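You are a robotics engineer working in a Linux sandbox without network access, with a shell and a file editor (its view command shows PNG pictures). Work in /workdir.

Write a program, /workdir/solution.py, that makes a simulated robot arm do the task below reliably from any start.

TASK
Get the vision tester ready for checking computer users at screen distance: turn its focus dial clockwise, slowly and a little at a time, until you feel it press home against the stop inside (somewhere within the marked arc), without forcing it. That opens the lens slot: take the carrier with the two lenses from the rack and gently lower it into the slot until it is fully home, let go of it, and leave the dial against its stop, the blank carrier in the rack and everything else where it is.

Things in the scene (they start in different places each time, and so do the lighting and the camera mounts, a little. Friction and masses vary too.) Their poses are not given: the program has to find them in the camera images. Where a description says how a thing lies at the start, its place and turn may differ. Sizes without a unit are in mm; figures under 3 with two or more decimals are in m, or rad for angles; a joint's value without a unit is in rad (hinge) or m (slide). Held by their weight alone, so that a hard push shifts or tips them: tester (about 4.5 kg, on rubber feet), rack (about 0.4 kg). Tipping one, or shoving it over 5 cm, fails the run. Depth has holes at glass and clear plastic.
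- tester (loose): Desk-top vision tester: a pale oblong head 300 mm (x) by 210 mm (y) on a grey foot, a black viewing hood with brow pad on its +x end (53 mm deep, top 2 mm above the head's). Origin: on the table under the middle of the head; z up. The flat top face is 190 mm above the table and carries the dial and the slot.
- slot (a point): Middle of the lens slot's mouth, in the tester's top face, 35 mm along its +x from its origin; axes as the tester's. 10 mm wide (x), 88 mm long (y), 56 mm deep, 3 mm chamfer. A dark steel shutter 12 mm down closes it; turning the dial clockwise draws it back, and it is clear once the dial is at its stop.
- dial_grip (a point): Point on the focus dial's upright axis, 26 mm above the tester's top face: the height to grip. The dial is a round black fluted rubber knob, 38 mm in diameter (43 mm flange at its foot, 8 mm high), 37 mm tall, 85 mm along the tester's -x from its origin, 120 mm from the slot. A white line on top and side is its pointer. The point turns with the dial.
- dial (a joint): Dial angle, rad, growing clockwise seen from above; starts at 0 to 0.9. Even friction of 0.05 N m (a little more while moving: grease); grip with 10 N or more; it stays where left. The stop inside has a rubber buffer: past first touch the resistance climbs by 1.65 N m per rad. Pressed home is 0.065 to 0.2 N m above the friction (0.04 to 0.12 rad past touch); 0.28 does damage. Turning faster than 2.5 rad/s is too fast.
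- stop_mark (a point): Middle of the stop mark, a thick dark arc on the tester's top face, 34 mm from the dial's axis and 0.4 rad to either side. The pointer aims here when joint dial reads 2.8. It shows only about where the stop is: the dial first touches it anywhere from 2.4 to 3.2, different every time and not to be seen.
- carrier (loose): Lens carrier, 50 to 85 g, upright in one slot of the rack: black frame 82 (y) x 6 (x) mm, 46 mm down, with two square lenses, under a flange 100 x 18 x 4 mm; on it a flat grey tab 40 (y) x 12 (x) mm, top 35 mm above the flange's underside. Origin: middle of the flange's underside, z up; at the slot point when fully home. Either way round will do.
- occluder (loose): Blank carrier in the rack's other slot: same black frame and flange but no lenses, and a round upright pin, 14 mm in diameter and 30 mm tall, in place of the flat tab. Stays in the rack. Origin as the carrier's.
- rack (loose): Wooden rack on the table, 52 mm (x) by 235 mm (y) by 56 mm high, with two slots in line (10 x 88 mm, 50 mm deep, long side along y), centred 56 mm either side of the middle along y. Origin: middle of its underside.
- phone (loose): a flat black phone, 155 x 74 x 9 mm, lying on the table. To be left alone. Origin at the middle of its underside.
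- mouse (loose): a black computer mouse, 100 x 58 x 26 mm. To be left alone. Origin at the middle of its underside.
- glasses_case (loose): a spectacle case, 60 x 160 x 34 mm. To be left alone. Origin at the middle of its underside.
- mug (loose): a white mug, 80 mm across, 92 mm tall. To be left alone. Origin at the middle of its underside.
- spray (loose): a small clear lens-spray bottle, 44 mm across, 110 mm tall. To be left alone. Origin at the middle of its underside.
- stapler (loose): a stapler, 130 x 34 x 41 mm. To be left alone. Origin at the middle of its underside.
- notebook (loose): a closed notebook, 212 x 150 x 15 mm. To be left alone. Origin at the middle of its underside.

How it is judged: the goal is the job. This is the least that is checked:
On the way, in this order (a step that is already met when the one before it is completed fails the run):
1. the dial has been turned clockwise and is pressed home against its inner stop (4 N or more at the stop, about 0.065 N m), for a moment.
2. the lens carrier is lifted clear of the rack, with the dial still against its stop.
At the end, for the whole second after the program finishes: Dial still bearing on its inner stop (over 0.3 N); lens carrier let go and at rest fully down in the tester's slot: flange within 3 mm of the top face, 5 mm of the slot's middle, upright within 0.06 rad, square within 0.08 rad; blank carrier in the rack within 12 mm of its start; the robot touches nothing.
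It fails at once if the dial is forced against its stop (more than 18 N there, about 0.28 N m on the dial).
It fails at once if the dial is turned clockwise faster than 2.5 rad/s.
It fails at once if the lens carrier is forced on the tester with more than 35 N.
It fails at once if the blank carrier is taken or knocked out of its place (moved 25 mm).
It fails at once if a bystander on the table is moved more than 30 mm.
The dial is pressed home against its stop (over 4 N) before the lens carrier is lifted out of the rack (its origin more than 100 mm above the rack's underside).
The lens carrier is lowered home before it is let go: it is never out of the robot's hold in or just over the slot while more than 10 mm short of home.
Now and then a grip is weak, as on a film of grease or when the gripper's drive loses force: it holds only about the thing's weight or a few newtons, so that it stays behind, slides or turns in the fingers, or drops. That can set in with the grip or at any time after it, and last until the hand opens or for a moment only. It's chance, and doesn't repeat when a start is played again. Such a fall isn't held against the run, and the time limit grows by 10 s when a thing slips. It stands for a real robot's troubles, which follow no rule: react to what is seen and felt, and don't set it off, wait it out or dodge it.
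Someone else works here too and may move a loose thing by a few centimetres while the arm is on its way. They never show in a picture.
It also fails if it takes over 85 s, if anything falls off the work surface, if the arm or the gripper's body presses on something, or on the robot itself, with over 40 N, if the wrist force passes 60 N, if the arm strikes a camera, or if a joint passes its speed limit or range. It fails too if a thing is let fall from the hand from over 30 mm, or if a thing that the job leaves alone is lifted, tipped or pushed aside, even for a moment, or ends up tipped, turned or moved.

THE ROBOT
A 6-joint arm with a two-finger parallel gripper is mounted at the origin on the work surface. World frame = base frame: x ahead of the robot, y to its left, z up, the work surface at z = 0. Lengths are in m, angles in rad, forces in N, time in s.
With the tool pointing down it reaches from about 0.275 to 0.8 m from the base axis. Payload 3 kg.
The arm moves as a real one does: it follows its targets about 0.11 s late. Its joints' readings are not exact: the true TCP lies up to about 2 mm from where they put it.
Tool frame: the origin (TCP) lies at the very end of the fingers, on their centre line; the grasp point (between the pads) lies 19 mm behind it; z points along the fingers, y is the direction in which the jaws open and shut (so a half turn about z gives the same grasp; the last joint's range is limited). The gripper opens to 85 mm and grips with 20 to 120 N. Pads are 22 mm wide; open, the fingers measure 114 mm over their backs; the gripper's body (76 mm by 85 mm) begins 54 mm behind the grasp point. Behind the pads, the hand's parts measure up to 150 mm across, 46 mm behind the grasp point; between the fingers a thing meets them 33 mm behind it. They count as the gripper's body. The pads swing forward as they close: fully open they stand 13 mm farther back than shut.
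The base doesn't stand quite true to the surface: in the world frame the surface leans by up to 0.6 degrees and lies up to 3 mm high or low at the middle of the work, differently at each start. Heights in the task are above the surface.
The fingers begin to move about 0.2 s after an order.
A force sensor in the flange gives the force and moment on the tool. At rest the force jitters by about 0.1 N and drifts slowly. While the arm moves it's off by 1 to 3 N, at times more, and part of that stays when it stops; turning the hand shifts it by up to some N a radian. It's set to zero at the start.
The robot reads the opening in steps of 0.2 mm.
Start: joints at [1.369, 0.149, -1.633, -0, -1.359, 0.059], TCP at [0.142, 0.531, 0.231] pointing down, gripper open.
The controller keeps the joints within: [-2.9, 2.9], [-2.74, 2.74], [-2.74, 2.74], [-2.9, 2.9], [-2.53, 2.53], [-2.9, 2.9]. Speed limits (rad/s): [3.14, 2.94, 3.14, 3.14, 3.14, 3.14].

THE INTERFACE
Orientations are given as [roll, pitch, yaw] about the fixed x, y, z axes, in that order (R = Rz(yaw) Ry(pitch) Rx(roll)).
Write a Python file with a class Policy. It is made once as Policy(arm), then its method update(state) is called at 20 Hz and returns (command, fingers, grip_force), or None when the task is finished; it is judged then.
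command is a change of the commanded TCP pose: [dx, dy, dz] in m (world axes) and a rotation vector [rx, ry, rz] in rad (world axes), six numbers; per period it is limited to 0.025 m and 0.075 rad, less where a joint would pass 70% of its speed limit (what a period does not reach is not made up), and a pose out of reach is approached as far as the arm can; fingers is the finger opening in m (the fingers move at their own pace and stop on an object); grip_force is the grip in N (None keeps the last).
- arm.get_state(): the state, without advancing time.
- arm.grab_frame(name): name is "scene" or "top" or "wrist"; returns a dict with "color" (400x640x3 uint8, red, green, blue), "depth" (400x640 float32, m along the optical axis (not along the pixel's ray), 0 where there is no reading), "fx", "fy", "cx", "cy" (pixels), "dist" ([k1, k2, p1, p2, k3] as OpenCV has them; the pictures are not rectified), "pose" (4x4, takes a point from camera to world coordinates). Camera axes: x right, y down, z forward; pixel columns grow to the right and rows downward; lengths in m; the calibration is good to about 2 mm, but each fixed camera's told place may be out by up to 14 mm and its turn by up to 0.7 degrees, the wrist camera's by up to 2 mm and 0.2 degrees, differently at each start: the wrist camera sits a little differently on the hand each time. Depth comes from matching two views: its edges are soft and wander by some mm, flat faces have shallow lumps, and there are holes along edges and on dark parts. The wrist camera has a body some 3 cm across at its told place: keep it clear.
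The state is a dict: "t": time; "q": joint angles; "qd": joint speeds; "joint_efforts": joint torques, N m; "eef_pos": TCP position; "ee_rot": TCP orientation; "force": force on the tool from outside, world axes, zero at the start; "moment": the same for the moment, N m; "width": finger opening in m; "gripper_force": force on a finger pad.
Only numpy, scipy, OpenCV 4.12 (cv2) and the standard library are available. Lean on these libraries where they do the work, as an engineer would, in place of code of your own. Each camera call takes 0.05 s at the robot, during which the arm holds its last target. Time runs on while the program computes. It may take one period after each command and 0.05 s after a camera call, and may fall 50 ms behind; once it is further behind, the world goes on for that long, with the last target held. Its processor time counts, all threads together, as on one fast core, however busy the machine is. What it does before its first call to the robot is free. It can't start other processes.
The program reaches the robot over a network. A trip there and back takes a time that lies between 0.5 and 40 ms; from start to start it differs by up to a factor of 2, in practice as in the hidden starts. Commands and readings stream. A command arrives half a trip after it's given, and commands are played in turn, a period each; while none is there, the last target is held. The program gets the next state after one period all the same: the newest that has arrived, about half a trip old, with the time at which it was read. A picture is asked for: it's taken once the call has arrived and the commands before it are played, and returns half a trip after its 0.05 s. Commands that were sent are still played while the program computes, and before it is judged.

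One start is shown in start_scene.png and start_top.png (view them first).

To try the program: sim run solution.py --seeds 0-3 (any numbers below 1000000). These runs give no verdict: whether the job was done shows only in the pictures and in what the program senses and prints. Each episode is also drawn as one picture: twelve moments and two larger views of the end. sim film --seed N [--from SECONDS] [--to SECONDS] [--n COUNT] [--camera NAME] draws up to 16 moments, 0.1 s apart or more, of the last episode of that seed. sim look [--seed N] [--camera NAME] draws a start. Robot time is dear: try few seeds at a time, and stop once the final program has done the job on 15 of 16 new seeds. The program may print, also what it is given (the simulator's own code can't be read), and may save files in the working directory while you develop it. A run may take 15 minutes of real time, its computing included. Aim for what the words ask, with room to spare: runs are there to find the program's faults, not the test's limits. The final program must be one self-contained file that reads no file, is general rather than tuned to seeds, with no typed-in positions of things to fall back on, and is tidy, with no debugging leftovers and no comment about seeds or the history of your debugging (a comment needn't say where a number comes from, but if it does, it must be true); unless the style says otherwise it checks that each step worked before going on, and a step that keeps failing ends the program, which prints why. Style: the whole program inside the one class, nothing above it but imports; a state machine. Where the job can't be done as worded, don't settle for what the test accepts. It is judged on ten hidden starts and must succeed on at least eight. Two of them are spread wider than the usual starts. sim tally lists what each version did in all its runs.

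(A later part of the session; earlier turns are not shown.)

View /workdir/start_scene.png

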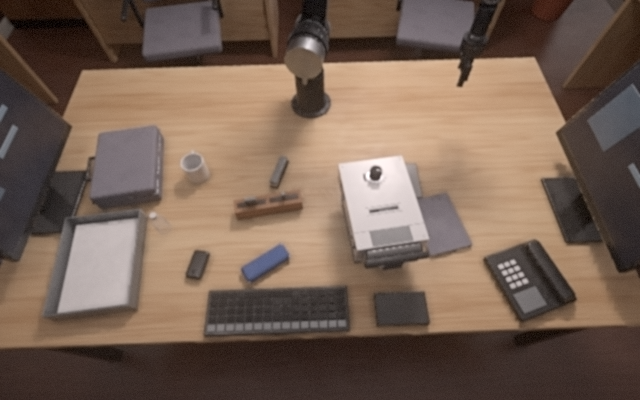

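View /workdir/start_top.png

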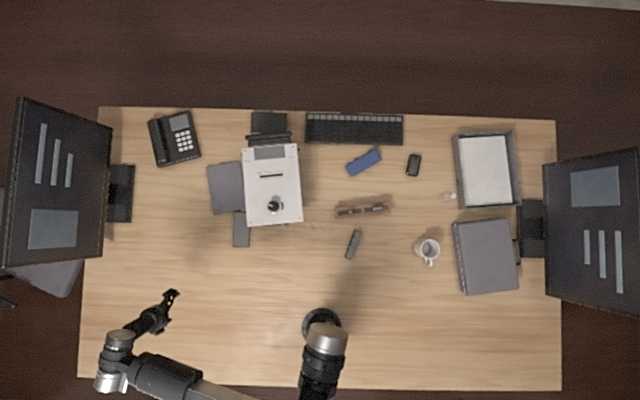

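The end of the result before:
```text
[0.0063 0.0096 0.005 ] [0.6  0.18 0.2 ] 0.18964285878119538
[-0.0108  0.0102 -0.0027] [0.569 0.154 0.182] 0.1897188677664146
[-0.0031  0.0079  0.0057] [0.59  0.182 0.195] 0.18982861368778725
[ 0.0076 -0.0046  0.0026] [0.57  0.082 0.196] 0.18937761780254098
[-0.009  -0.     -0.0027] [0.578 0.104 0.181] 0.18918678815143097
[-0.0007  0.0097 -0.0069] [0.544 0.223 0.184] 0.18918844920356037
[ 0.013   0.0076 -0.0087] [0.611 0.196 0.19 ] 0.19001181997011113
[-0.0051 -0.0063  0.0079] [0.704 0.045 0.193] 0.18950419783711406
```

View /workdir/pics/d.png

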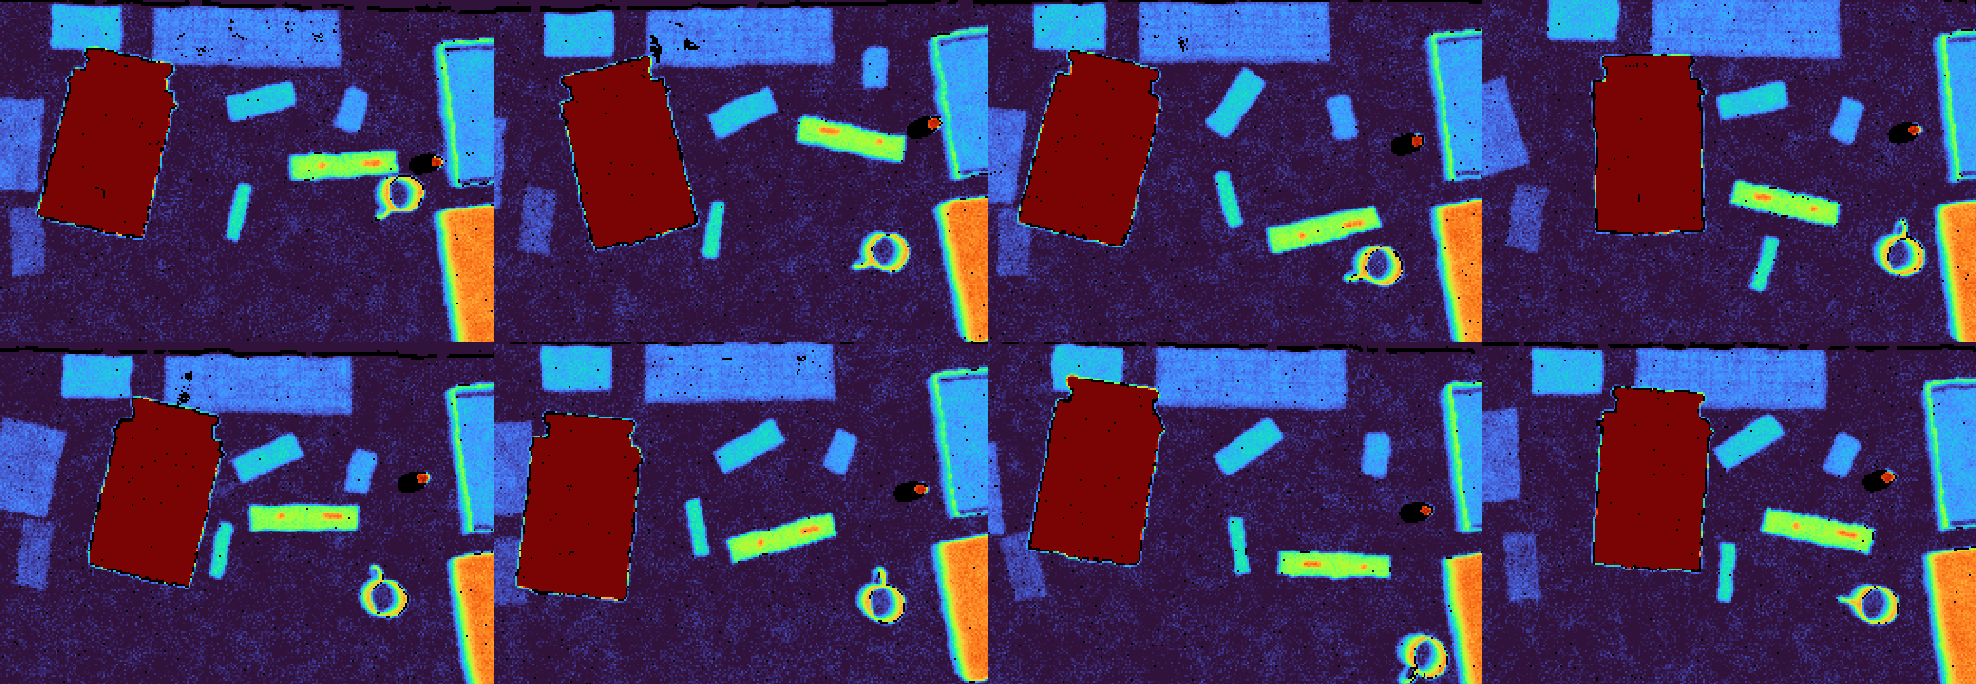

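```bash
cd /workdir; cat > dev/probe1.py <<'E'
import numpy as np, pickle, time, cv2
from scipy.spatial.transform import Rotation as Rot
class Policy:
    def __init__(s, arm):
        s.arm=arm; s.st=arm.get_state(); s.p=s.st['eef_pos'].copy(); s.R=Rot.from_euler('xyz',s.st['ee_rot'])
        s.w=.085; s.f=20; s.g=s.run(); s.log=[]; s.fr=[]; s.tag=''; s.rays={}
    def update(s,state):
        s.st=state; s.log.append(dict(state,tag=s.tag,cp=s.p.copy(),cr=s.R.as_euler('xyz')))
        try: c=next(s.g)
        except StopIteration:
            pickle.dump((s.log,s.fr),open('/workdir/data/p1_%s.pkl'%s.id,'wb')); return None
        return c,s.w,s.f
    def step(s,p,R):
        c=np.r_[p-s.p,(R*s.R.inv()).as_rotvec()]; s.p=p.copy(); s.R=R; return c
    def wait(s,T):
        for _ in range(round(T/.05)): yield np.zeros(6)
    def move(s,p,yaw,v=.25,w=1.):
        R=Rot.from_euler('xyz',[np.pi,0,yaw]); p0,R0=s.p.copy(),s.R; rv=(R*R0.inv()).as_rotvec(); p=np.array(p)
        n=max(3,int(1.57*max(np.linalg.norm(p-p0)/v,np.linalg.norm(rv)/w)/.05)+1)
        for i in range(1,n+1):
            a=.5-.5*np.cos(np.pi*i/n); yield s.step(p0+a*(p-p0),Rot.from_rotvec(a*rv)*R0)
    def grab(s,n,tag):
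        f=s.arm.grab_frame(n); s.fr.append((tag,f,s.st))
        K=np.array([[f['fx'],0,f['cx']],[0,f['fy'],f['cy']],[0,0,1]])
        if n not in s.rays:
            uv=np.stack(np.meshgrid(np.arange(640.),np.arange(400.)),-1).reshape(-1,1,2)
            s.rays[n]=np.dstack([cv2.undistortPoints(uv,K,np.array(f['dist'])).reshape(400,640,2),np.ones((400,640))])
        P=(s.rays[n]*f['depth'][...,None])@f['pose'][:3,:3].T+f['pose'][:3,3]
        return f,P,f['depth']>0
    def run(s):
        f,P,ok=s.grab('top','top'); s.id='%d'%(f['pose'][0,3]*1e5)
        m=ok&(abs(P[...,2]-.19)<.025)&(abs(P[...,1])<.45)&(P[...,0]>.25)&(P[...,0]<.9)
        n,l,stt,_=cv2.connectedComponentsWithStats(cv2.erode(m.astype(np.uint8),np.ones((2,2))));Q=P[l==1+stt[1:,4].argmax()]
        c=Q.mean(0); u=np.linalg.svd(Q[:,:2]-c[:2],full_matrices=False)[2][0]; u*=np.sign(u[0]); ty=np.arctan2(u[1],u[0])
        d=c[:2]-.105*u
        m=ok&(abs(P[...,2]-.062)<.014)&(P[...,1]>-.45)&(P[...,1]<0)&(P[...,0]>.25)&(P[...,0]<.7)
        n,l,stt,_=cv2.connectedComponentsWithStats(cv2.erode(m.astype(np.uint8),np.ones((3,3))));Q=P[l==1+stt[1:,4].argmax()]
        rc=Q.mean(0); u=np.linalg.svd(Q[:,:2]-rc[:2],full_matrices=False)[2][0]; u*=-np.sign(u[1]); ry=np.arctan2(u[1],u[0])
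        yaw=ty+np.pi/2
        yield from s.move([*s.p[:2],.3],1.31)
        yield from s.move([*d,.29],yaw); yield from s.wait(.5)
        for k in range(2):
            f,P,ok=s.grab('wrist','tester%d'%k)
            z0=np.median(P[ok&(abs(P[...,2]-.19)<.015)][:,2])
            Q=P[ok&(abs(P[...,2]-z0-.037)<.005)&(np.linalg.norm(P[...,:2]-d,axis=2)<.05)]; d=Q.mean(0)[:2]; print(z0,d,Q[:,2].mean()-z0)
            yield from s.move([*d,z0+.06],yaw); yield from s.wait(.5)
        s.w=.06
        yield from s.move([*d,z0+.010],yaw,.1); yield from s.wait(.5)
        s.tag='free'; s.grab('wrist','open')
        yield from s.move(s.p,yaw-1.); yield from s.wait(.5)
        yield from s.move(s.p,yaw); yield from s.wait(.5)
        s.tag='close'; s.w=0.; yield from s.wait(1.2); s.grab('wrist','grip')
        s.tag='turn'; m0=s.st['moment'][2]
        for i in range(75):
            yaw-=.1 if i<13 else .04
            yield from s.move(s.p,yaw,w=.6); yield from s.wait(.3)
            if i%10==5: s.grab('wrist','turn%d'%i)
            if s.st['moment'][2]-m0>.17: break
        s.tag='held';yield from s.wait(.5)
        s.tag='rel'; s.w=.06; yield from s.wait(1)
        yield from s.move([*d,.29],yaw); yield from s.wait(.3); s.grab('wrist','after'); s.w=.085
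        yield from s.move([*rc[:2],.29],ry); yield from s.wait(.3); s.grab('wrist','rack0')
        yield from s.move([*rc[:2],.16],ry); yield from s.wait(.3); s.grab('wrist','rack1')
        yield from s.move([*rc[:2],.16],ry+np.pi/2); yield from s.wait(.3); s.grab('wrist','rack2')
E
sim run dev/probe1.py --seeds 1,3 || sim run dev/probe1.py --seeds 3-4; ls data pics
```

```text
seed 1: ran (48.46 s)
  peaks (forces smoothed over 0.04 s; joint_speed as a share of its limit): {'wrist_N': 20.58, 'joint_speed': 0.31}
  printed:
    0.1904480327346889 [0.4760528  0.11180497] 0.03744953139840421
    0.19071393394737246 [0.47669806 0.11169467] 0.0373123197362005
seed 3: ran (48.84 s, 0.26 s of it while the program computed)
  peaks (forces smoothed over 0.04 s; joint_speed as a share of its limit): {'wrist_N': 19.61, 'joint_speed': 0.31}; upsets: ['tester was moved 25 mm at 5.1 s']
  printed:
    0.1890264331341915 [0.46393241 0.08571643] 0.036219692129605546
    0.18904067556558984 [0.45152237 0.10749506] 0.03620591591155395
seed 1 drawn, picture: /workdir/pics/film_10_1.png
seed 3 drawn, picture: /workdir/pics/film_10_3.png
2 run
data:
p1_44383.pkl
p1_44963.pkl
s_1799216866172768490.pkl
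s_1799216866814447432.pkl
s_1799216867122677535.pkl
s_1799216867399924523.pkl
s_1799216874125659390.pkl
s_1799216874901800271.pkl
s_1799216875363739842.pkl
s_1799216875990459734.pkl

pics:
d.png
film_10_1.png
film_10_3.png
m_scene.png
m_top.png
```

```bash
cd /workdir; cat > dev/v1.py <<'E'
import pickle,glob,cv2,numpy as np
np.set_printoptions(precision=3,suppress=True,linewidth=200)
for k,fn in enumerate(sorted(glob.glob('data/p1_*'))):
    log,fr=pickle.load(open(fn,'rb'))
    ims=[f['color'][...,::-1] for t,f,s in fr[1:]]; print([t for t,f,s in fr[1:]])
    while len(ims)%3: ims.append(ims[0]*0)
    cv2.imwrite(f'pics/w{k}.png',np.vstack([np.hstack(ims[i:i+3]) for i in range(0,len(ims),3)]))
    L=[l for l in log if l['tag']]
    for i,l in enumerate(L[:720]):
        if i%(9 if l['tag']=='turn' else 6)==0: print('%.2f'%l['t'],l['tag'],'%.3f %.3f'%(l['cr'][2],l['ee_rot'][2]),(l['eef_pos']-l['cp'])*1e3,l['force'],l['moment'],'%.4f %.1f %.3f'%(l['width'],l['gripper_force'],l['joint_efforts'][5]))
E
python3 dev/v1.py | cut -c1-150
```

View /workdir/pics/w0.png

```text
['tester0', 'tester1', 'open', 'grip', 'turn5', 'turn15', 'turn25', 'turn35', 'turn45', 'after', 'rack0', 'rack1', 'rack2']
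7.29 free 1.784 1.786 [0.121 0.434 0.558] [1.861 1.846 0.459] [ 0.017 -0.009 -0.031] 0.0601 0.0 -0.662
7.59 free 1.673 1.736 [0.119 0.432 0.557] [1.479 1.606 0.081] [ 0.024 -0.015 -0.018] 0.0601 0.0 0.981
7.89 free 1.431 1.544 [0.122 0.433 0.558] [1.141 0.679 0.021] [ 0.012 -0.004 -0.023] 0.0601 0.0 1.124
8.19 free 1.141 1.266 [0.124 0.434 0.56 ] [ 0.186  1.237 -0.164] [ 0.007 -0.007  0.002] 0.0601 0.0 1.148
8.49 free 0.900 0.995 [0.122 0.432 0.559] [-0.2   -0.202  0.431] [ 0.004 -0.011 -0.004] 0.0601 0.0 1.054
8.79 free 0.789 0.822 [-0.415  0.27  -0.033] [-1.228  0.593  0.325] [ 0.004 -0.001  0.006] 0.0601 0.0 0.849
9.09 free 0.786 0.786 [ 0.003  0.397 -0.034] [-1.468 -0.372 -0.153] [-0.004  0.015 -0.   ] 0.0601 0.0 0.776
9.39 free 0.789 0.786 [ 0.003  0.396 -0.033] [-1.546 -0.289  0.092] [0.009 0.002 0.002] 0.0601 0.0 0.749
9.69 free 0.900 0.836 [0.117 0.084 0.021] [-0.383  0.386  0.646] [ 0.001 -0.01   0.02 ] 0.0601 0.0 -0.988
9.99 free 1.141 1.028 [ 0.147 -0.007  0.035] [-0.984 -0.058 -0.551] [-0.004  0.011  0.009] 0.0601 0.0 -1.128
10.29 free 1.431 1.306 [ 0.146 -0.007  0.034] [1.205 0.357 0.197] [ 0.016 -0.005 -0.008] 0.0601 0.0 -1.153
10.59 free 1.673 1.577 [ 0.147 -0.008  0.034] [ 1.547  0.829 -0.102] [ 0.009 -0.014 -0.016] 0.0601 0.0 -1.071
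10.89 free 1.784 1.749 [ 0.144 -0.005  0.033] [1.751 1.964 0.099] [ 0.015 -0.007 -0.025] 0.0601 0.0 -0.857
11.19 free 1.786 1.785 [ 0.147 -0.007  0.033] [ 1.586  2.117 -0.086] [ 0.004 -0.015 -0.026] 0.0601 0.0 -0.772
11.49 close 1.786 1.786 [ 0.146 -0.009  0.033] [ 1.642  1.706 -0.282] [ 0.003 -0.011 -0.021] 0.0601 0.0 -0.782
11.79 close 1.786 1.786 [ 0.146 -0.006  0.034] [ 1.632  1.608 -0.451] [ 0.012 -0.017 -0.032] 0.0432 0.0 -0.772
12.09 close 1.786 1.786 [0.677 0.119 0.368] [15.398  3.772  6.742] [ 0.513 -2.538 -0.004] 0.0372 19.9 -0.765
12.39 close 1.786 1.786 [0.678 0.117 0.367] [15.505  3.746  6.514] [ 0.516 -2.529 -0.01 ] 0.0372 19.9 -0.766
12.77 turn 1.779 1.786 [0.674 0.118 0.363] [15.145  3.768  6.847] [ 0.534 -2.532 -0.006] 0.0372 19.9 -0.687
13.22 turn 1.686 1.693 [0.699 0.12  0.368] [15.827  3.979  6.644] [ 0.54  -2.786  0.064] 0.0372 20.0 0.842
13.67 turn 1.586 1.612 [0.724 0.12  0.374] [17.826  4.508  5.864] [ 0.536 -2.994  0.07 ] 0.0372 20.0 0.892
14.12 turn 1.511 1.568 [0.736 0.121 0.375] [17.837  4.2    5.275] [ 0.53  -3.098  0.077] 0.0372 20.0 1.055
14.57 turn 1.479 1.491 [0.817 0.142 0.371] [15.224  3.167  5.568] [ 0.397 -2.842  0.073] 0.0372 20.0 0.854
15.02 turn 1.386 1.393 [0.846 0.136 0.377] [17.164  2.065  5.595] [ 0.358 -3.121  0.071] 0.0372 20.0 0.843
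15.47 turn 1.286 1.312 [0.928 0.152 0.371] [16.032  1.089  5.694] [ 0.209 -2.877  0.069] 0.0372 20.0 0.878
15.92 turn 1.211 1.268 [0.94  0.149 0.371] [16.137  2.193  5.188] [ 0.163 -2.999  0.106] 0.0372 20.0 1.053
16.44 turn 1.179 1.190 [0.96  0.143 0.376] [17.059  0.951  5.405] [ 0.096 -3.205  0.076] 0.0372 20.0 0.876
16.89 turn 1.086 1.093 [1.05  0.152 0.374] [16.249  0.02   5.521] [-0.105 -3.031  0.074] 0.0372 19.9 0.845
17.34 turn 0.986 1.012 [1.072 0.143 0.379] [17.139 -1.124  3.717] [-0.235 -3.216  0.086] 0.0372 19.9 0.895
17.79 turn 0.911 0.968 [1.081 0.134 0.38 ] [17.6   -0.346  5.654] [-0.289 -3.338  0.106] 0.0372 19.8 1.058
18.24 turn 0.879 0.890 [1.095 0.12  0.381] [17.78  -2.211  5.175] [-0.426 -3.488  0.061] 0.0372 19.8 0.854
18.69 turn 0.786 0.792 [1.109 0.104 0.385] [18.877 -2.945  4.67 ] [-0.606 -3.589  0.073] 0.0372 19.8 0.848
19.14 turn 0.686 0.711 [1.18  0.106 0.379] [16.493 -4.481  5.508] [-0.851 -3.346  0.093] 0.0372 19.7 0.901
19.59 turn 0.611 0.667 [1.202 0.102 0.383] [16.211 -4.963  5.131] [-0.97  -3.351  0.091] 0.0372 19.8 1.053
20.04 turn 0.579 0.590 [1.207 0.087 0.384] [16.205 -6.041  5.143] [-1.111 -3.385  0.05 ] 0.0372 19.8 0.862
20.49 turn 0.486 0.492 [ 1.255 -0.046  0.397] [16.451 -3.897  3.817] [-0.807 -3.351  0.067] 0.0372 19.6 0.831
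20.94 turn 0.446 0.452 [ 1.254 -0.057  0.397] [15.875 -4.196  3.572] [-0.917 -3.346  0.083] 0.0372 19.6 0.847
21.39 turn 0.406 0.412 [ 1.256 -0.068  0.397] [15.539 -4.34   4.489] [-1.    -3.368  0.074] 0.0372 19.6 0.827
21.84 turn 0.366 0.372 [ 1.256 -0.077  0.398] [15.942 -4.247  4.538] [-1.078 -3.373  0.074] 0.0372 19.6 0.837
22.37 turn 0.326 0.332 [ 1.258 -0.085  0.399] [15.81  -5.156  4.739] [-1.168 -3.371  0.063] 0.0372 19.6 0.835
22.82 turn 0.286 0.292 [ 1.256 -0.095  0.397] [16.135 -5.927  4.608] [-1.267 -3.368  0.07 ] 0.0372 19.6 0.848
23.27 turn 0.246 0.252 [ 1.296 -0.216  0.41 ] [15.722 -3.553  3.25 ] [-0.845 -3.263  0.068] 0.0372 19.7 0.830
23.72 turn 0.206 0.212 [ 1.297 -0.224  0.411] [15.215 -4.182  3.149] [-0.947 -3.252  0.064] 0.0372 19.7 0.828
24.17 turn 0.166 0.172 [ 1.296 -0.236  0.411] [14.146 -4.446  3.521] [-1.059 -3.235  0.063] 0.0372 19.7 0.840
24.62 turn 0.126 0.132 [ 1.293 -0.246  0.412] [14.945 -4.826  3.245] [-1.157 -3.218  0.064] 0.0372 19.7 0.833
25.07 turn 0.086 0.092 [ 1.291 -0.255  0.411] [14.749 -5.488  3.29 ] [-1.244 -3.19   0.055] 0.0372 19.7 0.837
25.52 turn 0.046 0.052 [ 1.287 -0.269  0.409] [13.979 -5.58   3.32 ] [-1.34  -3.154  0.047] 0.0372 19.7 0.837
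25.97 turn 0.006 0.012 [ 1.283 -0.274  0.408] [14.185 -5.725  3.663] [-1.435 -3.116  0.05 ] 0.0372 19.7 0.841
26.42 turn -0.034 -0.028 [ 1.281 -0.287  0.408] [13.593 -6.926  3.527] [-1.525 -3.081  0.046] 0.0372 19.7 0.826
26.95 turn -0.074 -0.068 [ 1.319 -0.405  0.421] [13.082 -4.551  2.356] [-1.131 -2.99   0.04 ] 0.0372 19.7 0.838
27.40 turn -0.114 -0.108 [ 1.314 -0.415  0.42 ] [12.744 -4.413  2.381] [-1.248 -2.933  0.047] 0.0372 19.7 0.825
27.85 turn -0.154 -0.148 [ 1.311 -0.424  0.421] [12.36  -4.675  3.334] [-1.348 -2.896  0.042] 0.0372 19.7 0.840
28.30 turn -0.194 -0.188 [ 1.303 -0.435  0.419] [12.794 -5.7    2.789] [-1.433 -2.841  0.041] 0.0372 19.7 0.825
28.75 turn -0.234 -0.228 [ 1.301 -0.446  0.421] [11.853 -6.203  2.709] [-1.534 -2.747  0.034] 0.0372 19.7 0.832
29.20 turn -0.274 -0.268 [ 1.291 -0.454  0.416] [11.895 -5.978  3.301] [-1.635 -2.708  0.046] 0.0372 19.7 0.817
29.65 turn -0.314 -0.308 [ 1.283 -0.467  0.415] [11.016 -6.908  3.818] [-1.717 -2.645  0.024] 0.0372 19.7 0.843
30.10 turn -0.354 -0.349 [ 1.276 -0.475  0.414] [ 9.607 -7.388  4.328] [-1.819 -2.571  0.007] 0.0372 19.8 0.841
30.55 turn -0.394 -0.388 [ 1.322 -0.599  0.429] [10.581 -4.081  2.735] [-1.372 -2.501  0.038] 0.0372 19.8 0.829
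31.00 turn -0.434 -0.428 [ 1.315 -0.61   0.428] [10.046 -5.552  2.824] [-1.477 -2.402  0.023] 0.0372 19.8 0.819
31.53 turn -0.474 -0.468 [ 1.306 -0.619  0.426] [ 8.876 -6.113  3.004] [-1.579 -2.32   0.007] 0.0372 19.7 0.844
31.98 turn -0.514 -0.508 [ 1.299 -0.629  0.428] [ 8.745 -5.287  3.244] [-1.661 -2.242  0.012] 0.0372 19.7 0.832
32.43 turn -0.554 -0.548 [ 1.288 -0.637  0.423] [ 7.732 -5.509  3.795] [-1.734 -2.155  0.022] 0.0372 19.8 0.836
32.88 turn -0.594 -0.589 [ 1.278 -0.646  0.42 ] [ 7.563 -6.479  3.649] [-1.8   -2.056  0.004] 0.0372 19.8 0.827
33.33 turn -0.634 -0.629 [ 1.268 -0.654  0.418] [ 7.166 -6.9    4.163] [-1.883 -1.966 -0.004] 0.0372 19.8 0.827
33.78 turn -0.674 -0.669 [ 1.26  -0.663  0.418] [ 7.193 -7.135  3.721] [-1.929 -1.852 -0.003] 0.0372 19.8 0.837
34.23 turn -0.714 -0.709 [ 1.25  -0.671  0.416] [ 6.228 -7.26   4.341] [-1.991 -1.774  0.013] 0.0372 19.8 0.837
34.68 turn -0.754 -0.748 [ 1.24  -0.673  0.416] [ 5.582 -7.266  4.705] [-2.028 -1.67   0.034] 0.0372 19.8 0.881
35.13 turn -0.794 -0.788 [ 1.23  -0.678  0.412] [ 4.811 -6.829  4.977] [-2.052 -1.58   0.078] 0.0372 19.8 0.908
35.58 turn -0.834 -0.828 [ 1.22  -0.679  0.414] [ 4.127 -7.583  4.677] [-2.06  -1.467  0.091] 0.0372 19.8 0.965
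36.12 turn -0.874 -0.868 [ 1.209 -0.681  0.412] [ 3.348 -7.459  5.021] [-2.073 -1.379  0.146] 0.0372 19.9 1.009
36.57 turn -0.914 -0.908 [ 1.198 -0.685  0.41 ] [ 3.719 -7.669  4.423] [-2.069 -1.268  0.193] 0.0372 19.9 1.043
36.87 held -0.914 -0.910 [ 1.198 -0.684  0.411] [ 3.822 -7.986  4.735] [-2.086 -1.261  0.191] 0.0372 19.9 1.047
37.17 held -0.914 -0.910 [ 1.195 -0.683  0.407] [ 3.608 -7.881  4.776] [-2.089 -1.267  0.19 ] 0.0372 19.9 1.054
37.47 rel -0.914 -0.911 [ 0.733 -0.531  0.276] [-5.39   3.289 -0.079] [ 0.035  0.039 -0.063] 0.0467 0.0 0.931
37.77 rel -0.914 -0.914 [ 0.361 -0.66   0.293] [-5.195  2.832 -0.11 ] [ 0.02   0.032 -0.056] 0.0601 0.0 0.777
38.07 rel -0.914 -0.915 [ 0.271 -0.687  0.296] [-5.021  3.49  -0.177] [ 0.02   0.036 -0.063] 0.0601 0.0 0.775
38.37 rel -0.914 -0.915 [ -1.982  -1.375 -20.707] [-5.132  2.744 -0.622] [ 0.019  0.022 -0.055] 0.0601 0.0 0.775
38.67 rel -0.914 -0.915 [ -0.642  -0.984 -24.224] [-5.966  4.425  0.433] [ 0.02   0.023 -0.069] 0.0601 0.0 0.740
38.97 rel -0.914 -0.915 [ 0.068 -0.771 -0.62 ] [-4.967  3.001 -0.195] [ 0.024  0.028 -0.062] 0.0601 0.0 0.699
39.35 rel -0.908 -0.914 [ 0.489  4.324 -0.252] [-5.262  3.348 -0.591] [ 0.021  0.033 -0.064] 0.0601 0.0 -0.969
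39.65 rel -0.876 -0.886 [ 4.439 15.339  3.862] [-4.788  4.088 -0.342] [ 0.032  0.027 -0.057] 0.0850 0.0 -0.902
39.95 rel -0.820 -0.843 [ 5.278 20.517  1.976] [-4.984  2.468 -0.378] [ 0.019  0.013 -0.054] 0.0850 0.0 -0.983
40.25 rel -0.743 -0.774 [ 6.838 26.516  2.068] [-4.209  4.286  0.014] [ 0.039  0.028 -0.039] 0.0850 0.0 -1.056
40.55 rel -0.650 -0.687 [ 8.035 30.66   2.23 ] [-5.225  1.901 -0.509] [ 0.018  0.025 -0.044] 0.0850 0.0 -1.113
40.85 rel -0.550 -0.589 [ 8.432 32.654  2.385] [-5.932  2.359  0.002] [ 0.022  0.02  -0.036] 0.0850 0.0 -1.135
41.15 rel -0.448 -0.487 [ 4.515 33.795  1.975] [-4.416  2.075 -0.051] [ 0.008  0.042 -0.032] 0.0850 0.0 -1.107
41.45 rel -0.352 -0.389 [ 2.968 32.419  2.344] [-5.446  1.526  1.641] [ 0.006  0.017 -0.027] 0.0850 0.0 -1.072
41.75 rel -0.269 -0.301 [ 2.226 28.235  2.646] [-4.979  0.914  0.831] [-0.016  0.009 -0.037] 0.0850 0.0 -1.025
42.05 rel -0.205 -0.229 [ 1.158 21.929  2.833] [-4.499  1.24   0.623] [-0.009  0.02  -0.012] 0.0850 0.0 -0.941
42.35 rel -0.165 -0.179 [ 0.172 13.631  2.877] [-4.434  1.48   0.901] [ 0.001  0.01  -0.013] 0.0850 0.0 -0.862
42.65 rel -0.151 -0.155 [0.097 3.199 0.81 ] [-4.709  0.968  0.093] [-0.016  0.009 -0.016] 0.0850 0.0 -0.780
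42.95 rel -0.151 -0.151 [-0.072  0.688  0.589] [-5.055  0.583 -0.496] [ 0.002  0.035 -0.027] 0.0850 0.0 -0.784
43.33 rel -0.151 -0.151 [ 2.353 -1.966 27.254] [-4.097  1.137  1.352] [ 0.006  0.007 -0.018] 0.0850 0.0 -0.770
43.63 rel -0.151 -0.151 [ 1.318 -0.844 30.654] [-3.815  0.179  0.662] [ 0.006  0.013 -0.029] 0.0850 0.0 -0.792
['tester0', 'tester1', 'open', 'grip', 'turn5', 'turn15', 'turn25', 'turn35', 'turn45', 'after', 'rack0', 'rack1', 'rack2']
7.87 free 1.606 1.608 [0.092 0.395 0.638] [-0.41  -0.281 -0.848] [-0.01   0.016  0.003] 0.0601 0.0 0.489
8.17 free 1.495 1.552 [0.104 0.344 0.638] [-0.269 -0.661 -1.367] [-0.025  0.002 -0.003] 0.0601 0.0 0.997
8.47 free 1.253 1.357 [0.106 0.343 0.64 ] [-0.325 -0.248 -0.657] [-0.009  0.011 -0.   ] 0.0601 0.0 1.143
8.77 free 0.963 1.078 [0.102 0.345 0.636] [ 0.108 -0.498 -0.914] [-0.02   0.012  0.006] 0.0601 0.0 1.158
9.07 free 0.722 0.808 [0.107 0.342 0.641] [ 0.407  0.003 -0.82 ] [-0.004  0.008  0.003] 0.0601 0.0 1.059
9.37 free 0.611 0.640 [0.106 0.344 0.639] [-0.494 -1.122 -1.16 ] [-0.025  0.013 -0.007] 0.0601 0.0 0.845
9.67 free 0.608 0.608 [-0.082  0.283 -0.014] [ 0.354 -0.883 -0.352] [-0.017 -0.003 -0.001] 0.0601 0.0 0.781
9.97 free 0.611 0.608 [ 0.092 -0.193  0.065] [ 0.473 -0.995 -0.849] [-0.004  0.002 -0.015] 0.0601 0.0 0.726
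10.27 free 0.722 0.661 [ 0.092 -0.193  0.065] [ 0.347 -1.888 -0.923] [-0.04  -0.008 -0.002] 0.0601 0.0 -0.991
10.57 free 0.963 0.857 [ 0.093 -0.192  0.068] [-0.276 -0.348 -0.96 ] [-0.001  0.009 -0.001] 0.0601 0.0 -1.143
10.87 free 1.253 1.136 [ 0.094 -0.193  0.067] [ 0.408 -1.058 -0.731] [-0.006 -0.004 -0.009] 0.0601 0.0 -1.149
11.17 free 1.495 1.405 [ 0.094 -0.192  0.067] [-0.59   0.035 -0.928] [-0.003  0.01  -0.007] 0.0601 0.0 -1.043
11.47 free 1.606 1.574 [ 0.092 -0.192  0.066] [-0.787  0.12  -1.481] [-0.019  0.002  0.014] 0.0601 0.0 -0.848
11.77 free 1.608 1.607 [ 0.092 -0.192  0.065] [-0.808 -0.361 -0.84 ] [-0.013  0.006  0.008] 0.0601 0.0 -0.770
12.07 close 1.608 1.608 [ 0.092 -0.192  0.066] [-0.786 -0.197 -1.008] [-0.009  0.011  0.001] 0.0601 0.0 -0.775
12.37 close 1.608 1.608 [ 0.092 -0.193  0.068] [-0.696 -0.259 -0.866] [-0.003  0.021  0.011] 0.0418 0.0 -0.782
12.67 close 1.608 1.608 [-0.462 -0.329  0.173] [-2.742  2.142  9.168] [ 0.405  0.298 -0.008] 0.0372 19.0 -0.769
12.97 close 1.608 1.608 [-0.463 -0.331  0.173] [-2.859  2.123  8.845] [ 0.404  0.301 -0.009] 0.0372 19.0 -0.774
13.33 turn 1.602 1.608 [-0.463 -0.332  0.171] [-2.827  2.13   9.   ] [ 0.395  0.301 -0.013] 0.0372 19.0 -0.648
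13.78 turn 1.508 1.515 [-0.429 -0.329  0.178] [-0.796  1.854  9.256] [ 0.419 -0.047  0.062] 0.0372 19.0 0.823
14.23 turn 1.408 1.432 [-0.399 -0.329  0.183] [1.806 1.985 7.696] [ 0.377 -0.351  0.064] 0.0372 19.0 0.868
14.68 turn 1.333 1.387 [-0.38  -0.331  0.188] [2.082 2.229 7.402] [ 0.381 -0.5    0.082] 0.0372 19.1 1.046
15.13 turn 1.302 1.312 [-0.354 -0.332  0.191] [3.312 1.43  7.058] [ 0.33  -0.76   0.066] 0.0372 19.1 0.867
15.58 turn 1.208 1.214 [-0.319 -0.343  0.197] [5.975 1.19  6.154] [ 0.256 -1.104  0.054] 0.0372 19.2 0.831
16.03 turn 1.108 1.132 [-0.29  -0.349  0.203] [6.825 0.129 5.113] [ 0.16  -1.366  0.074] 0.0372 19.3 0.884
16.48 turn 1.033 1.087 [-0.277 -0.357  0.2  ] [8.145 0.153 5.29 ] [ 0.113 -1.513  0.077] 0.0372 19.3 1.051
17.00 turn 1.002 1.012 [-0.256 -0.366  0.205] [ 8.693 -0.54   5.343] [ 0.015 -1.745  0.073] 0.0372 19.4 0.888
17.45 turn 0.908 0.914 [-0.226 -0.382  0.21 ] [10.732 -1.051  4.99 ] [-0.142 -2.02   0.062] 0.0372 19.4 0.824
17.90 turn 0.808 0.831 [-0.203 -0.395  0.213] [12.267 -2.651  4.412] [-0.275 -2.251  0.08 ] 0.0372 19.5 0.891
18.35 turn 0.733 0.786 [-0.119 -0.38   0.208] [11.652 -3.15   5.435] [-0.425 -1.958  0.083] 0.0372 19.5 1.052
18.80 turn 0.702 0.712 [-0.102 -0.396  0.211] [11.973 -3.511  4.367] [-0.572 -2.126  0.054] 0.0372 19.5 0.865
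19.25 turn 0.608 0.614 [-0.081 -0.416  0.213] [12.755 -5.738  4.594] [-0.77  -2.345  0.057] 0.0372 19.5 0.842
19.70 turn 0.508 0.531 [-0.064 -0.434  0.217] [14.69  -5.714  4.457] [-0.939 -2.53   0.076] 0.0372 19.5 0.879
20.15 turn 0.433 0.486 [-0.056 -0.446  0.217] [13.978 -7.667  3.506] [-1.057 -2.594  0.086] 0.0372 19.5 1.059
20.60 turn 0.402 0.411 [ 0.032 -0.44   0.214] [12.815 -8.452  3.657] [-1.306 -2.311  0.057] 0.0372 19.6 0.885
21.05 turn 0.308 0.314 [ 0.041 -0.466  0.213] [ 14.046 -10.114   3.888] [-1.529 -2.46   0.053] 0.0372 19.6 0.829
21.50 turn 0.268 0.273 [ 0.04  -0.473  0.215] [ 14.046 -10.961   3.916] [-1.612 -2.45   0.054] 0.0372 19.6 0.847
21.95 turn 0.228 0.233 [ 0.041 -0.483  0.213] [ 13.752 -11.113   4.54 ] [-1.68  -2.478  0.06 ] 0.0372 19.6 0.827
22.40 turn 0.188 0.193 [ 0.043 -0.489  0.215] [ 13.447 -11.124   4.408] [-1.736 -2.505  0.061] 0.0372 19.6 0.846
22.92 turn 0.148 0.153 [ 0.096 -0.619  0.232] [13.844 -9.134  3.125] [-1.333 -2.449  0.053] 0.0372 19.6 0.836
23.37 turn 0.108 0.113 [ 0.094 -0.63   0.231] [ 14.277 -10.457   3.304] [-1.42  -2.445  0.06 ] 0.0372 19.6 0.847
23.82 turn 0.068 0.073 [ 0.092 -0.639  0.23 ] [ 13.044 -10.072   3.392] [-1.487 -2.445  0.054] 0.0372 19.6 0.844
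24.27 turn 0.028 0.033 [ 0.096 -0.647  0.235] [ 12.672 -10.681   3.05 ] [-1.578 -2.45   0.07 ] 0.0372 19.6 0.840
24.72 turn -0.012 -0.007 [ 0.097 -0.659  0.233] [ 13.396 -11.626   3.038] [-1.656 -2.462  0.055] 0.0372 19.6 0.847
25.17 turn -0.052 -0.047 [ 0.094 -0.665  0.233] [ 13.153 -11.687   3.406] [-1.754 -2.457  0.064] 0.0372 19.6 0.861
25.62 turn -0.092 -0.087 [ 0.096 -0.677  0.233] [ 13.427 -12.9     2.631] [-1.836 -2.458  0.074] 0.0372 19.6 0.849
26.07 turn -0.132 -0.127 [ 0.091 -0.686  0.231] [ 13.225 -13.162   2.4  ] [-1.928 -2.441  0.061] 0.0372 19.6 0.845
26.52 turn -0.172 -0.167 [ 0.143 -0.82   0.251] [ 12.813 -11.094   2.159] [-1.521 -2.389  0.071] 0.0372 19.7 0.832
26.97 turn -0.212 -0.207 [ 0.139 -0.83   0.248] [ 12.893 -12.087   2.595] [-1.642 -2.378  0.05 ] 0.0372 19.7 0.837
27.48 turn -0.252 -0.247 [ 0.14  -0.84   0.248] [ 11.947 -12.761   2.13 ] [-1.725 -2.355  0.057] 0.0372 19.7 0.839
27.93 turn -0.292 -0.287 [ 0.138 -0.851  0.251] [ 12.303 -14.387   2.989] [-1.839 -2.346  0.053] 0.0372 19.7 0.842
28.38 turn -0.332 -0.327 [ 0.131 -0.862  0.246] [ 12.599 -14.167   2.412] [-1.915 -2.333  0.059] 0.0372 19.7 0.840
28.83 turn -0.372 -0.367 [ 0.128 -0.872  0.247] [ 11.901 -13.759   2.417] [-2.007 -2.29   0.058] 0.0372 19.7 0.837
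29.28 turn -0.412 -0.407 [ 0.125 -0.883  0.248] [ 10.836 -14.663   2.709] [-2.124 -2.246  0.06 ] 0.0372 19.7 0.840
29.73 turn -0.452 -0.447 [ 0.174 -1.022  0.266] [ 11.225 -12.878   2.581] [-1.747 -2.197  0.062] 0.0372 19.7 0.841
30.18 turn -0.492 -0.487 [ 0.168 -1.033  0.267] [ 10.472 -14.121   2.81 ] [-1.869 -2.154  0.046] 0.0372 19.8 0.835
30.63 turn -0.532 -0.527 [ 0.165 -1.047  0.265] [  9.917 -14.184   1.978] [-1.969 -2.101  0.051] 0.0372 19.8 0.831
31.08 turn -0.572 -0.567 [ 0.156 -1.056  0.262] [ 10.296 -14.744   2.413] [-2.073 -2.061  0.057] 0.0372 19.8 0.829
31.53 turn -0.612 -0.607 [ 0.15  -1.069  0.262] [  9.538 -14.984   2.59 ] [-2.175 -2.014  0.055] 0.0372 19.8 0.840
32.05 turn -0.652 -0.647 [ 0.144 -1.081  0.262] [  9.783 -15.259   2.27 ] [-2.283 -1.961  0.051] 0.0372 19.8 0.834
32.50 turn -0.692 -0.687 [ 0.138 -1.091  0.259] [  8.161 -17.076   2.703] [-2.404 -1.906  0.044] 0.0372 19.8 0.847
32.95 turn -0.732 -0.727 [ 0.13  -1.103  0.259] [  8.79  -17.39    3.627] [-2.511 -1.839  0.046] 0.0372 19.8 0.836
33.40 turn -0.772 -0.767 [ 0.154 -1.199  0.266] [  7.446 -16.501   2.202] [-2.278 -1.726  0.042] 0.0372 19.8 0.833
33.85 turn -0.812 -0.807 [ 0.169 -1.26   0.275] [  6.92  -15.584   2.032] [-2.282 -1.663  0.035] 0.0372 19.8 0.850
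34.30 turn -0.852 -0.847 [ 0.16  -1.271  0.275] [  7.077 -16.44    2.618] [-2.401 -1.593  0.066] 0.0372 19.8 0.837
34.75 turn -0.892 -0.887 [ 0.148 -1.281  0.27 ] [  6.275 -17.351   2.898] [-2.507 -1.503  0.065] 0.0372 19.8 0.823
35.20 turn -0.932 -0.927 [ 0.141 -1.294  0.272] [  5.647 -17.621   3.137] [-2.623 -1.402  0.051] 0.0372 19.8 0.824
35.65 turn -0.972 -0.967 [ 0.129 -1.306  0.269] [  5.104 -18.748   3.19 ] [-2.735 -1.322  0.052] 0.0372 19.8 0.831
36.10 turn -1.012 -1.007 [ 0.119 -1.314  0.269] [  4.243 -18.755   2.996] [-2.83  -1.209  0.042] 0.0372 19.8 0.846
36.62 turn -1.052 -1.047 [ 0.109 -1.325  0.267] [  3.43  -19.351   3.57 ] [-2.935 -1.128  0.056] 0.0372 19.8 0.825
37.07 turn -1.092 -1.087 [ 0.099 -1.333  0.268] [  3.154 -19.586   4.114] [-3.02  -1.025  0.064] 0.0372 19.8 0.861
37.52 turn -1.132 -1.127 [ 0.089 -1.342  0.265] [  3.261 -20.115   4.327] [-3.101 -0.948  0.11 ] 0.0372 19.9 0.899
37.97 turn -1.172 -1.167 [ 0.076 -1.348  0.263] [  1.01  -20.081   4.417] [-3.179 -0.835  0.142] 0.0372 19.9 0.944
38.42 turn -1.212 -1.207 [ 0.063 -1.355  0.259] [  1.353 -20.779   4.4  ] [-3.25  -0.738  0.183] 0.0372 19.9 0.979
38.57 held -1.212 -1.209 [ 0.064 -1.355  0.261] [  1.088 -21.46    4.394] [-3.252 -0.752  0.169] 0.0372 19.9 0.982
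38.87 held -1.212 -1.209 [ 0.064 -1.356  0.26 ] [  1.154 -21.26    4.417] [-3.243 -0.752  0.176] 0.0372 19.9 0.979
39.17 rel -1.212 -1.209 [ 0.062 -1.354  0.258] [  1.051 -21.221   4.617] [-3.25  -0.752  0.172] 0.0372 19.9 0.976
39.47 rel -1.212 -1.211 [-0.055 -1.011  0.187] [-0.579 -1.409 -0.852] [-0.011  0.003 -0.006] 0.0601 0.0 0.775
39.77 rel -1.212 -1.212 [-0.056 -1.013  0.185] [-0.878 -1.513 -0.073] [-0.024  0.008 -0.01 ] 0.0601 0.0 0.768
40.07 rel -1.212 -1.213 [-0.057 -1.016 -1.366] [-0.991 -1.656  0.077] [-0.018  0.008 -0.003] 0.0601 0.0 0.773
40.37 rel -1.212 -1.213 [ -0.482  -0.612 -30.629] [-1.672 -1.968 -1.426] [-0.017 -0.    -0.019] 0.0601 0.0 0.743
40.67 rel -1.212 -1.213 [ 1.03   0.093 -5.737] [-0.997 -2.806 -0.231] [-0.018  0.009 -0.012] 0.0601 0.0 0.698
41.03 rel -1.213 -1.212 [-0.039  0.909 -0.147] [-1.006 -2.052 -0.669] [-0.019  0.012 -0.011] 0.0601 0.0 0.637
41.33 rel -1.249 -1.224 [ 0.728 16.218  2.794] [-0.39  -1.419 -0.485] [ 0.01   0.011 -0.01 ] 0.0772 0.0 -0.793
41.63 rel -1.333 -1.294 [ 0.355 23.952  1.867] [-1.695 -1.873 -0.531] [ 0.002  0.021 -0.009] 0.0850 0.0 -0.815
41.93 rel -1.448 -1.399 [ 0.167 30.116  2.133] [-1.075 -2.354 -0.2  ] [-0.007  0.004 -0.009] 0.0850 0.0 -0.824
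42.23 rel -1.571 -1.522 [-3.771 30.93   1.896] [-0.893 -1.179 -2.11 ] [-0.005  0.001 -0.004] 0.0850 0.0 -0.821
42.53 rel -1.678 -1.638 [-4.449 26.012  2.151] [-1.194 -2.013  0.452] [-0.019  0.015 -0.017] 0.0850 0.0 -0.795
42.83 rel -1.748 -1.725 [-4.306 15.838  2.162] [-1.893 -1.967 -1.663] [-0.021  0.023 -0.011] 0.0850 0.0 -0.782
43.13 rel -1.767 -1.765 [-0.913  1.973  0.467] [-1.3   -2.178 -0.48 ] [-0.031  0.011 -0.014] 0.0850 0.0 -0.784
43.50 rel -1.767 -1.767 [-0.115  0.413  1.784] [-1.538 -1.779 -0.04 ] [-0.019  0.013 -0.01 ] 0.0850 0.0 -0.784
43.80 rel -1.767 -1.767 [ 2.809 -0.8   27.976] [-2.032 -2.034 -0.673] [-0.019  0.02  -0.006] 0.0850 0.0 -0.752
44.10 rel -1.767 -1.767 [ 1.968 -0.44  26.334] [-1.193 -1.382 -1.157] [-0.014  0.019 -0.004] 0.0850 0.0 -0.703
```

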